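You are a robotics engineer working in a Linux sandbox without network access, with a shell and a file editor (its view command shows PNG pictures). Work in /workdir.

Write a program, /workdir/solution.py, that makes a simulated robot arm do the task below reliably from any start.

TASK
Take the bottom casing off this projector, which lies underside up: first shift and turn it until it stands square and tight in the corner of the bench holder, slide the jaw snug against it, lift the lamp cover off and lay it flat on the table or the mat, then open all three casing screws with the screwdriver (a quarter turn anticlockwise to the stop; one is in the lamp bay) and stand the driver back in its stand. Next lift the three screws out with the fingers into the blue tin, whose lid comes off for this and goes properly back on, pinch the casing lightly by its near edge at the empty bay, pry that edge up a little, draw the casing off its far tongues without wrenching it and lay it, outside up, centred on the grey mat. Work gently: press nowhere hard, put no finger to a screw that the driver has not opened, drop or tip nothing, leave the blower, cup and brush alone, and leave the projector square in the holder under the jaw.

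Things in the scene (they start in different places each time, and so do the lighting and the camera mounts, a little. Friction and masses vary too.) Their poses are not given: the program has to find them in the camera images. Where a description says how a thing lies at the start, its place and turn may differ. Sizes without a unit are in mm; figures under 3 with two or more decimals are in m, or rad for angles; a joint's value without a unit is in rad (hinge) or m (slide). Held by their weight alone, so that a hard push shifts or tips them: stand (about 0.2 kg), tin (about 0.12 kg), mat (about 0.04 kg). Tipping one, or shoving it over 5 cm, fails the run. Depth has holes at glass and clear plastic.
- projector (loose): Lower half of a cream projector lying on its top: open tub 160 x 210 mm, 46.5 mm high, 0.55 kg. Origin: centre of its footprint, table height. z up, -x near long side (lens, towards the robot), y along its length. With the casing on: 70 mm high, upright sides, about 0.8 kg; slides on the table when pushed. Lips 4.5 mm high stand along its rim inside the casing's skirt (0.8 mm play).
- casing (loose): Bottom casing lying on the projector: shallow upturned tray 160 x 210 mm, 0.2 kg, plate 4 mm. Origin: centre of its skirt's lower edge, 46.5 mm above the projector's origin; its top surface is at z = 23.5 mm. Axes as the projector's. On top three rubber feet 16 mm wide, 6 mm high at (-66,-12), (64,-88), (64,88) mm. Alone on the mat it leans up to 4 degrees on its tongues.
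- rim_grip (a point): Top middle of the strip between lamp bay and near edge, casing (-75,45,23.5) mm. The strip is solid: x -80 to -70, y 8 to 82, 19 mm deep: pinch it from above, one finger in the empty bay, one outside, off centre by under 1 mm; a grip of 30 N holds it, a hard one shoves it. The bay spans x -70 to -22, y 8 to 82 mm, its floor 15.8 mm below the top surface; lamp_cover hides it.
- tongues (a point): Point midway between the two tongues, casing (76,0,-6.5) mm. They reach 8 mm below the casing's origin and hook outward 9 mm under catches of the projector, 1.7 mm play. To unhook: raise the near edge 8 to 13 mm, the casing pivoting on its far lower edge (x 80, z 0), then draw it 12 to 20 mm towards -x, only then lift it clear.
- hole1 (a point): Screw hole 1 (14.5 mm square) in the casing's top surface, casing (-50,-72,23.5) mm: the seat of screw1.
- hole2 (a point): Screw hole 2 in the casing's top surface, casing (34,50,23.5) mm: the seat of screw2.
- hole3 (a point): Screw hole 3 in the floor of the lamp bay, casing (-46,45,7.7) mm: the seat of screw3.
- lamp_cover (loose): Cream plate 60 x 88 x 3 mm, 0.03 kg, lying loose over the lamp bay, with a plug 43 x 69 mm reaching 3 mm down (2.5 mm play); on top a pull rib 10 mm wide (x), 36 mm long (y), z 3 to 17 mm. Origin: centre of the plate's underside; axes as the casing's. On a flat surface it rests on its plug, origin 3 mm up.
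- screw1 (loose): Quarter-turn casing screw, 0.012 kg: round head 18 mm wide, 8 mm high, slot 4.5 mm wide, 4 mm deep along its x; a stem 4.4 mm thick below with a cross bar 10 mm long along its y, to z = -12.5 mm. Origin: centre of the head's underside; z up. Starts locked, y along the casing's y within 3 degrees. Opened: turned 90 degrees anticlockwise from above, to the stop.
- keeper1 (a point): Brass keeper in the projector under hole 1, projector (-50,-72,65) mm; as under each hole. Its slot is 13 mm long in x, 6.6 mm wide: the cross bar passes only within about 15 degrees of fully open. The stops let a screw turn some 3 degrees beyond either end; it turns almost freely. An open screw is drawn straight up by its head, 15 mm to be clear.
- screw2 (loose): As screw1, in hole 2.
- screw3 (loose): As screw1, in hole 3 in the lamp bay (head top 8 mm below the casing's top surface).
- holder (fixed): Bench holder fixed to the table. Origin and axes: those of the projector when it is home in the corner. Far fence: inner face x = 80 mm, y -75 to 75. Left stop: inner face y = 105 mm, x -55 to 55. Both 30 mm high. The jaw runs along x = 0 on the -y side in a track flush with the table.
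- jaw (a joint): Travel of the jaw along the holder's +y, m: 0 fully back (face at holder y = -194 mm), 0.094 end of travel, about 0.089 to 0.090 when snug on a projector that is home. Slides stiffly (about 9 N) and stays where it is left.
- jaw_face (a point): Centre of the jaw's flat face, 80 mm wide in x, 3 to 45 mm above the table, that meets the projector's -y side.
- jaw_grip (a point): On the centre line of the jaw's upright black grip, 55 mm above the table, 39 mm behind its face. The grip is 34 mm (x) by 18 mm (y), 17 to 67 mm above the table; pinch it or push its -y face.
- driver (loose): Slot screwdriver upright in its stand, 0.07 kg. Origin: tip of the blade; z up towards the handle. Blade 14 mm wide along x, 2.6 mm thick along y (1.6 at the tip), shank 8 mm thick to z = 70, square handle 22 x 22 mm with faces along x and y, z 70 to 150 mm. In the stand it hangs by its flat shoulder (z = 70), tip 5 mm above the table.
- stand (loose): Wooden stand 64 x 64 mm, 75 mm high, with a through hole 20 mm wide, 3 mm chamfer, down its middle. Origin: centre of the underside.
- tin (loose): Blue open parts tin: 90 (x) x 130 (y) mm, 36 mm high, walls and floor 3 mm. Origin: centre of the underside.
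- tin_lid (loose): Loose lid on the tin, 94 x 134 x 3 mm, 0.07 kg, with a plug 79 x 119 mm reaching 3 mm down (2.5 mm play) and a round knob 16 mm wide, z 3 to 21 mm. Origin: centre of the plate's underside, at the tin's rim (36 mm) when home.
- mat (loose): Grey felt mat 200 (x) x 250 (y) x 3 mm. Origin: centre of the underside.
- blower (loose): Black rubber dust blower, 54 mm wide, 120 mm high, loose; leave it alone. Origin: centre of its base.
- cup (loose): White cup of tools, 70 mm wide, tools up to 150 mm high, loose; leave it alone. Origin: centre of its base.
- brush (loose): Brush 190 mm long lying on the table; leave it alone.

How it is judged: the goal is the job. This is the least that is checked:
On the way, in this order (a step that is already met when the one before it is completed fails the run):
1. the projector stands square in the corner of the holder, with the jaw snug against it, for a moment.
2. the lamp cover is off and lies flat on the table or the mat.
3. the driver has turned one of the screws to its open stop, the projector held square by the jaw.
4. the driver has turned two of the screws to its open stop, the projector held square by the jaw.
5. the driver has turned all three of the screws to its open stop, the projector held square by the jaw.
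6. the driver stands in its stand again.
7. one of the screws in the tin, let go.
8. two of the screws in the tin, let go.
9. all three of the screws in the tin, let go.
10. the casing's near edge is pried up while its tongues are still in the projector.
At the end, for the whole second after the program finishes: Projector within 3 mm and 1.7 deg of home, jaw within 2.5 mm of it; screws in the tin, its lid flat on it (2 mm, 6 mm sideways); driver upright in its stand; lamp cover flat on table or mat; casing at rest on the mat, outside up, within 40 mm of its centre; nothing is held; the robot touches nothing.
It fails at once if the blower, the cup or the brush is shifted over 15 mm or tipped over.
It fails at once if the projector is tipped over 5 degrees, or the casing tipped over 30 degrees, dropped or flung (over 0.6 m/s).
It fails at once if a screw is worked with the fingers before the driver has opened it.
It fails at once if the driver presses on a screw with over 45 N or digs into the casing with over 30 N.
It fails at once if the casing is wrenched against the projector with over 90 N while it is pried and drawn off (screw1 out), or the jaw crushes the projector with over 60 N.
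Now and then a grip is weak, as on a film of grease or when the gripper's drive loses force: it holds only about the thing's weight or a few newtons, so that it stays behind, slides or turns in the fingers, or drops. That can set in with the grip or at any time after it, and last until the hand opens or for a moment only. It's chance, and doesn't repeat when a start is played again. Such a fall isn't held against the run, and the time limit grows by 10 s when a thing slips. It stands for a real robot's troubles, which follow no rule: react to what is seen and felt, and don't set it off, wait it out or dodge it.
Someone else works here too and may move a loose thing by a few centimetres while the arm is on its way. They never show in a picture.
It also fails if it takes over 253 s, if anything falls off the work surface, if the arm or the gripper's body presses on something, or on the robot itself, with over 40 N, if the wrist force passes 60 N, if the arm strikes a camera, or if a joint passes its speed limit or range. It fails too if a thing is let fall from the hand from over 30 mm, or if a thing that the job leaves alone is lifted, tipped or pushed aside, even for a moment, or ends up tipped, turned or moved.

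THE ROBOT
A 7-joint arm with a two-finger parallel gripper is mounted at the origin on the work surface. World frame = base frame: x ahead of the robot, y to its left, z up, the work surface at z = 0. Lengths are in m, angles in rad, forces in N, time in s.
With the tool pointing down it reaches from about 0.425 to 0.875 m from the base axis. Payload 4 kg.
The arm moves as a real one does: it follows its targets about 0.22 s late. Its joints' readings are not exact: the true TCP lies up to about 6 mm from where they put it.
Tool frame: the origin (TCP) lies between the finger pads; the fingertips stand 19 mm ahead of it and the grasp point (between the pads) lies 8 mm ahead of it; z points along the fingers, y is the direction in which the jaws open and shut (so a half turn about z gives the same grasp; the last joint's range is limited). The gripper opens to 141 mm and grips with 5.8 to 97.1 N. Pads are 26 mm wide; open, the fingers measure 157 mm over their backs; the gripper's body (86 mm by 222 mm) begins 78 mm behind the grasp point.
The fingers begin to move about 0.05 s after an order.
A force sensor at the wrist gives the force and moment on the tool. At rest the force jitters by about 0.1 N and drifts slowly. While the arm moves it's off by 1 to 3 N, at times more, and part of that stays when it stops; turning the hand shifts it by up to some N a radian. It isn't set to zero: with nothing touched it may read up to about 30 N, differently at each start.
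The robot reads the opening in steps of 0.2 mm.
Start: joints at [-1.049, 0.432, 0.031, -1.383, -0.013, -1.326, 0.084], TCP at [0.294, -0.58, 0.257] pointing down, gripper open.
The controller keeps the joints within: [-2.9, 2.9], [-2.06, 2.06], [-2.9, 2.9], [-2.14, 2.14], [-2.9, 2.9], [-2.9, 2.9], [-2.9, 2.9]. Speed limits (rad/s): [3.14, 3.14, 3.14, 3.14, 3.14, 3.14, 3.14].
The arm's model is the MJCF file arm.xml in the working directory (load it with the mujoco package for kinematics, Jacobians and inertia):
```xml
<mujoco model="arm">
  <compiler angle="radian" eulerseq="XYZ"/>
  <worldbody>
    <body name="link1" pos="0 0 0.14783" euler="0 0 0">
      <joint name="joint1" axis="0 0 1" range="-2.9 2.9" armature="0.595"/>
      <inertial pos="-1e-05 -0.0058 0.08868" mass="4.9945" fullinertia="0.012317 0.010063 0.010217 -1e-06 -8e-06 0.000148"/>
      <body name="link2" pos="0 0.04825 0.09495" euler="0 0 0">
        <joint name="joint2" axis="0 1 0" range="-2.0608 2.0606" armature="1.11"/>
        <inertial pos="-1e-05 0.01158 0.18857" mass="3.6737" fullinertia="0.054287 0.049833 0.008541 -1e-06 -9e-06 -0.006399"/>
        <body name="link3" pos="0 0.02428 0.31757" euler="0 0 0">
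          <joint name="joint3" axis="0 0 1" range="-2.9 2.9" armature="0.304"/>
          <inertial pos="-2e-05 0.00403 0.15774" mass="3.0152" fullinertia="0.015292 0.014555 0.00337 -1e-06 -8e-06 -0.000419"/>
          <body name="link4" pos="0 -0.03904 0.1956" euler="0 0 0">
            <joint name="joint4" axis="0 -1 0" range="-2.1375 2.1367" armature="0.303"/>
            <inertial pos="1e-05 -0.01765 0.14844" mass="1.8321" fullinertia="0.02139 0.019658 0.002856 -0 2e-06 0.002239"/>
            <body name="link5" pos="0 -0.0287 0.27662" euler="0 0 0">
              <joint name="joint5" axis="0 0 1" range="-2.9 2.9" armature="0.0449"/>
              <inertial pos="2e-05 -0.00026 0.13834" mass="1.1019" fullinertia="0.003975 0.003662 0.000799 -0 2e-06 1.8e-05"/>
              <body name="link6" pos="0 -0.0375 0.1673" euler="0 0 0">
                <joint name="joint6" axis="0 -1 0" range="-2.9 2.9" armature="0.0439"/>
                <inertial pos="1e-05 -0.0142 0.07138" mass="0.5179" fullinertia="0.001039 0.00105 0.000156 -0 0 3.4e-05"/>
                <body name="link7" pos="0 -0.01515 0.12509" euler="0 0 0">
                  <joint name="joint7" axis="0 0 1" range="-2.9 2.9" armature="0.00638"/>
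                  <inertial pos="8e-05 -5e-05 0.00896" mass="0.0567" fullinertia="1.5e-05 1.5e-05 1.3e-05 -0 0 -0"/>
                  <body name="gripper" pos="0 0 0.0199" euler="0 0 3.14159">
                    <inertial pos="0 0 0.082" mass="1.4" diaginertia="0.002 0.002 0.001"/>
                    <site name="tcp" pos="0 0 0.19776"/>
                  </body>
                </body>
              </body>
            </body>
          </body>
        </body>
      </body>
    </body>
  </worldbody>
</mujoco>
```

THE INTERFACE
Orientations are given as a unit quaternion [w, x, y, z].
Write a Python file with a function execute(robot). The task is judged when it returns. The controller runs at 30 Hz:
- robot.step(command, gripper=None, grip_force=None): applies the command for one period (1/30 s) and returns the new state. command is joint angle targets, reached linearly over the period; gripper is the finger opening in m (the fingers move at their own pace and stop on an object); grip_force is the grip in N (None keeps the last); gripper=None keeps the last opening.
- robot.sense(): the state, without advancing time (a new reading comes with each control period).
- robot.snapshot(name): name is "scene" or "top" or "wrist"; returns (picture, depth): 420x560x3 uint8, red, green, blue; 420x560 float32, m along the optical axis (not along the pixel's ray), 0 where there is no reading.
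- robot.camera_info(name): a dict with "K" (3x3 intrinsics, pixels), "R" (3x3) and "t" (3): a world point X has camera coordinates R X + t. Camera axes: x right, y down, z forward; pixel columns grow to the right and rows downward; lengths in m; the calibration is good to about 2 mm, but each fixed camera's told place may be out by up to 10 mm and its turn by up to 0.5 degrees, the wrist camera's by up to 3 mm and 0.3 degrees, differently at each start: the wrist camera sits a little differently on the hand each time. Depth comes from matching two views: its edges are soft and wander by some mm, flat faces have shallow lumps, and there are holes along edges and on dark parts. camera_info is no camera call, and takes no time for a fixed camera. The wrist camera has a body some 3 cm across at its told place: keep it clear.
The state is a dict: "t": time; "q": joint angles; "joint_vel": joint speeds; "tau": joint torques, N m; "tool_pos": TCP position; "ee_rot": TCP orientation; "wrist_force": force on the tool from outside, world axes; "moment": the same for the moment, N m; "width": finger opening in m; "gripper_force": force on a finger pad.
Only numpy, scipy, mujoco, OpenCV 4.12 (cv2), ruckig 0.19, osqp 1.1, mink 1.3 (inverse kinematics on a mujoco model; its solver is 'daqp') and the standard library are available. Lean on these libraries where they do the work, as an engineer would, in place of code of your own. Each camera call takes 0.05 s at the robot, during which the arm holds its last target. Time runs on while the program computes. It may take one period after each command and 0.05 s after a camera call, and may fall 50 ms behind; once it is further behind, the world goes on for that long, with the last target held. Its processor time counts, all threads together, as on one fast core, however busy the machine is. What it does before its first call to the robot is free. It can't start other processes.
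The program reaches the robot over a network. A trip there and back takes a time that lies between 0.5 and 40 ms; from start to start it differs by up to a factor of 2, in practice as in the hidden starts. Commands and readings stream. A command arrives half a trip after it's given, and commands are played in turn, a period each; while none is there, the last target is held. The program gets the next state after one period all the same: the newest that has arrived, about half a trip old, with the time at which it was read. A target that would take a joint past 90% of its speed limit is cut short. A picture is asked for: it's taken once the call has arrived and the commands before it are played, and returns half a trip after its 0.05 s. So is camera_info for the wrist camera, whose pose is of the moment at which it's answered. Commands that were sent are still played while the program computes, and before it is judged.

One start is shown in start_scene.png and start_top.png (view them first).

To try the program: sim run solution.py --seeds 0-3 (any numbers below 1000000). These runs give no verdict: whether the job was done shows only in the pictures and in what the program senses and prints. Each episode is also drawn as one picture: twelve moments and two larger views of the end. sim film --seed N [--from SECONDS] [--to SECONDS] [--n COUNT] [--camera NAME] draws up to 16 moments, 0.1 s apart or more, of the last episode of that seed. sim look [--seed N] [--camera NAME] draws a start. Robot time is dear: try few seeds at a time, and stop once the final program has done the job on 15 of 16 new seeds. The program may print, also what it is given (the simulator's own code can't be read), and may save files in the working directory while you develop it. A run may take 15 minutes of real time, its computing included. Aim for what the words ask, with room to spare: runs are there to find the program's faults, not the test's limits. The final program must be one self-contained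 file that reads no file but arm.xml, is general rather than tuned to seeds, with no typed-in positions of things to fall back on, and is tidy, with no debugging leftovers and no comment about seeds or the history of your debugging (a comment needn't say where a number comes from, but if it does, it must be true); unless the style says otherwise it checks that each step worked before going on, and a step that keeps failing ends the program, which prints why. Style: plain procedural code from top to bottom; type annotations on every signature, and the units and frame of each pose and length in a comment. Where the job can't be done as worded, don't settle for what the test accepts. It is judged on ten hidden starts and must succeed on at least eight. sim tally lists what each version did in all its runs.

View /workdir/start_scene.png

View /workdir/start_top.png

```bash
cd /workdir; ls -la; sim --help; nproc; free -g; python -V; pip list 2>/dev/null | head -50
```

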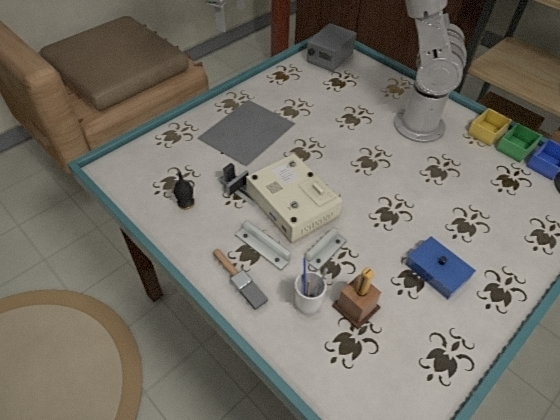

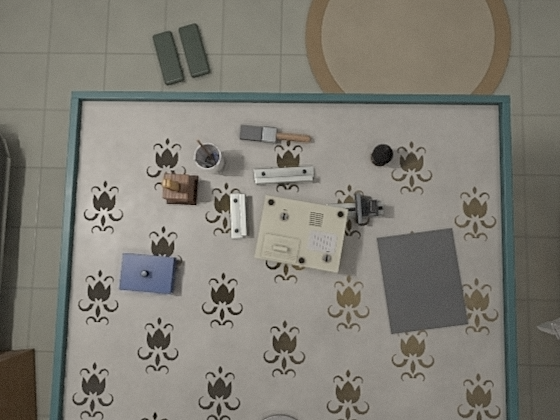

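```text
total 704
drwxr-xr-x  3 agent agent   4096 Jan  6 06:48 .
drwxr-xr-x 23 root  root    4096 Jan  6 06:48 ..
-rw-r--r--  1 agent agent   2415 Jan  1  1970 arm.xml
drwxr-xr-x  2 agent agent   4096 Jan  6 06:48 pics
-rw-r--r--  1 agent agent 365719 Jan  1  1970 start_scene.png
-rw-r--r--  1 agent agent 335839 Jan  1  1970 start_top.png
usage: sim [-h] {run,look,film,tally} ...

positional arguments:
  {run,look,film,tally}

options:
  -h, --help            show this help message and exit
4
               total        used        free      shared  buff/cache   available
Mem:               7           0           6           0           0           7
Swap:              0           0           0
Python 3.13.15
```

```bash
cd /workdir; for c in run look film tally; do sim $c --help; done; ls pics; python -c "import cv2,mujoco,scipy,mink,ruckig;print(mujoco.__version__,scipy.__version__)"; python -c "import matplotlib"; sim tally
```

```bash
cd /workdir; for s in 0 1 2 3 4 5; do sim look --seed $s --camera top; done; sim look --seed 0 --camera wrist; ls pics
```

```text
usage: sim run [-h] [--seeds SEEDS] [--film] program

positional arguments:
  program

options:
  -h, --help     show this help message and exit
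  --seeds SEEDS
  --film
usage: sim look [-h] [--seed SEED] [--camera CAMERA]

options:
  -h, --help       show this help message and exit
  --seed SEED
  --camera CAMERA
usage: sim film [-h] [--seed SEED] [--from START] [--to STOP] [--n N]
                [--camera CAMERA]

options:
  -h, --help       show this help message and exit
  --seed SEED
  --from START
  --to STOP
  --n N
  --camera CAMERA
usage: sim tally [-h] [program]

positional arguments:
  program

options:
  -h, --help  show this help message and exit
3.10.0 1.16.1
no runs yet
Traceback (most recent call last):
  File "<string>", line 1, in <module>
    import matplotlib
ModuleNotFoundError: No module named 'matplotlib'
```

```text
picture: /workdir/pics/look_1.png
picture: /workdir/pics/look_2.png
picture: /workdir/pics/look_3.png
picture: /workdir/pics/look_4.png
picture: /workdir/pics/look_5.png
picture: /workdir/pics/look_6.png
picture: /workdir/pics/look_7.png
look_1.png
look_2.png
look_3.png
look_4.png
look_5.png
look_6.png
look_7.png
```

```bash
cd /workdir; python -c "
import cv2,numpy as np
ims=[cv2.imread(f'pics/look_{i}.png') for i in range(1,8)]
print([i.shape for i in ims])
cv2.imwrite('pics/m.png',np.vstack([np.hstack(ims[0:3]),np.hstack(ims[3:6])]))"
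```

View /workdir/pics/m.png

View /workdir/pics/look_7.png

```text
[(420, 560, 3), (420, 560, 3), (420, 560, 3), (420, 560, 3), (420, 560, 3), (420, 560, 3), (420, 560, 3)]
```

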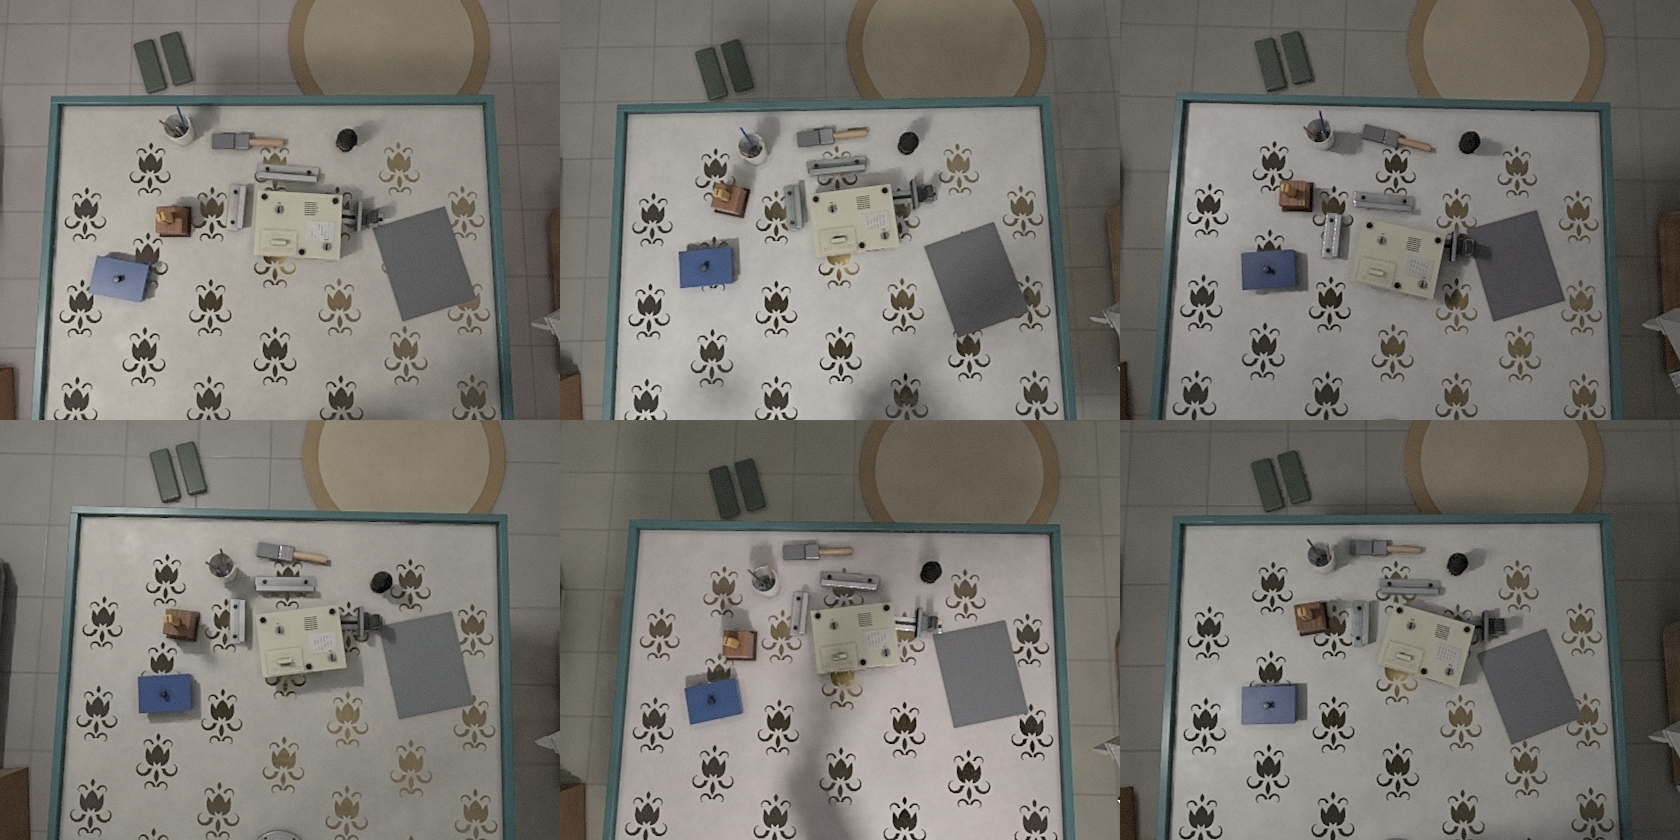

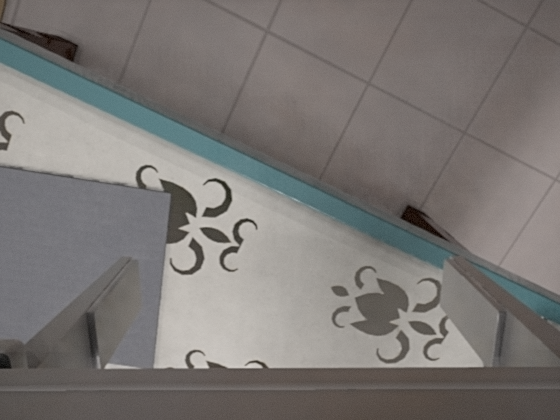

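```bash
mkdir -p /workdir/dev /workdir/data; cd /workdir; cat > dev/probe0.py <<'E'
import pickle, numpy as np
def execute(robot):
    out={'s':robot.sense()}
    for n in ('top','scene','wrist'):
        out[n]=(robot.snapshot(n),robot.camera_info(n))
    pickle.dump(out,open('/workdir/data/p0.pkl','wb'))
    np.set_printoptions(precision=4,suppress=True)
    print(out['s'])
    for n in ('top','scene','wrist'):
        c=out[n][1]; print(n,c,-np.array(c['R']).T@c['t'])
E
time sim run dev/probe0.py --seeds 0; ls data
```

```text
seed 0: ran (1.55 s)
  peaks (forces smoothed over 0.04 s; joint_speed as a share of its limit): {'wrist_N': 0.04, 'joint_speed': 0.0}
  printed:
    {'t': 0.0, 'q': array([-1.0512,  0.4325,  0.0342, -1.3882, -0.0099, -1.3236,  0.0857]), 'joint_vel': array([-0.0005, -0.0008, -0.0004,  0.0002,  0.0006,  0.0008,  0.0003]), 'tau': array([ -0.2579, -44.0593,  -2.0897,  14.7575,  -1.1919,  -0.0749,
             0.0207]), 'tool_pos': array([ 0.2946, -0.578 ,  0.255 ]), 'ee_rot': array([-0.0027,  0.8516, -0.5241, -0.    ]), 'wrist_force': array([  3.3036,   6.1435, -10.2773]), 'moment': array([ 0.1864, -0.0168,  0.0468]), 'gripper_force': 0.0, 'width': 0.14058}
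    top {'K': array([[460.4351,   0.    , 285.028 ],
           [  0.    , 460.4351, 201.8314],
           [  0.    ,   0.    ,   1.    ]]), 'R': array([[-0.0102, -0.9999,  0.0016],
           [-0.9924,  0.0099, -0.1229],
           [ 0.1229, -0.0028, -0.9924]]), 't': array([-0.025 ,  0.6374,  1.1349])} [ 0.4928 -0.028   1.2047]
    scene {'K': array([[455.1565,   0.    , 275.0371],
           [  0.    , 455.1565, 208.5245],
           [  0.    ,   0.    ,   1.    ]]), 'R': array([[-0.6994,  0.7146,  0.0107],
           [ 0.5542,  0.5517, -0.6233],
           [-0.4514, -0.43  , -0.7819]]), 't': array([ 0.4377, -0.2914,  1.5183])} [1.153  0.5008 1.0008]
    wrist {'K': array([[453.1226,   0.    , 276.0023],
           [  0.    , 453.1226, 215.4115],
           [  0.    ,   0.    ,   1.    ]]), 'R': array([[-0.8929, -0.4503, -0.0039],
           [-0.4346,  0.8593,  0.2698],
           [-0.1182,  0.2426, -0.9629]]), 't': array([0.0109, 0.5901, 0.6133])} [ 0.3387 -0.6509  0.4314]
1 run
p0.pkl

real	0m3.596s
user	0m0.025s
sys	0m0.008s
```

```bash
cd /workdir; cat > dev/a0.py <<'E'
import pickle,numpy as np,cv2,mujoco
from scipy.spatial.transform import Rotation as Ro
np.set_printoptions(precision=4,suppress=True)
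o=pickle.load(open('data/p0.pkl','rb'))
s=o['s'];Rt=Ro.from_quat(s['ee_rot'],scalar_first=True).as_matrix()
m=mujoco.MjModel.from_xml_path('arm.xml');d=mujoco.MjData(m);d.qpos[:]=s['q'];mujoco.mj_forward(m,d);print(d.site_xpos,d.site_xmat.reshape(3,3),Rt)
c=o['wrist'][1];C=-c['R'].T@c['t']
print('cam in tool',Rt.T@(C-s['tool_pos']),Rt.T@c['R'].T)
ims=[]
for n in ('top','scene','wrist'):
    (im,dp),c=o[n]
    v,u=np.mgrid[:420,:560]
    K=c['K'];X=np.stack([(u-K[0,2])/K[0,0]*dp,(v-K[1,2])/K[1,1]*dp,dp],-1)
    W=(X-c['t'])@c['R']
    z=np.clip((W[...,2]+0.02)/0.12,0,1)
    h=cv2.applyColorMap((z*255).astype(np.uint8),cv2.COLORMAP_TURBO);h[dp==0]=0
    ims.append(np.vstack([im[...,::-1],h]))
cv2.imwrite('pics/m.png',np.hstack(ims))
E
python dev/a0.py
```

View /workdir/pics/m.png

```text
[[ 0.2946 -0.578   0.255 ]] [[ 0.4505 -0.8927  0.0028]
 [-0.8927 -0.4505  0.0046]
 [-0.0029 -0.0045 -1.    ]] [[ 0.4505 -0.8927  0.0028]
 [-0.8927 -0.4505  0.0046]
 [-0.0029 -0.0045 -1.    ]]
cam in tool [ 0.0845 -0.0073 -0.1766] [[-0.0002 -0.9637 -0.2671]
 [ 1.     -0.0004  0.0006]
 [-0.0007 -0.2671  0.9637]]
```

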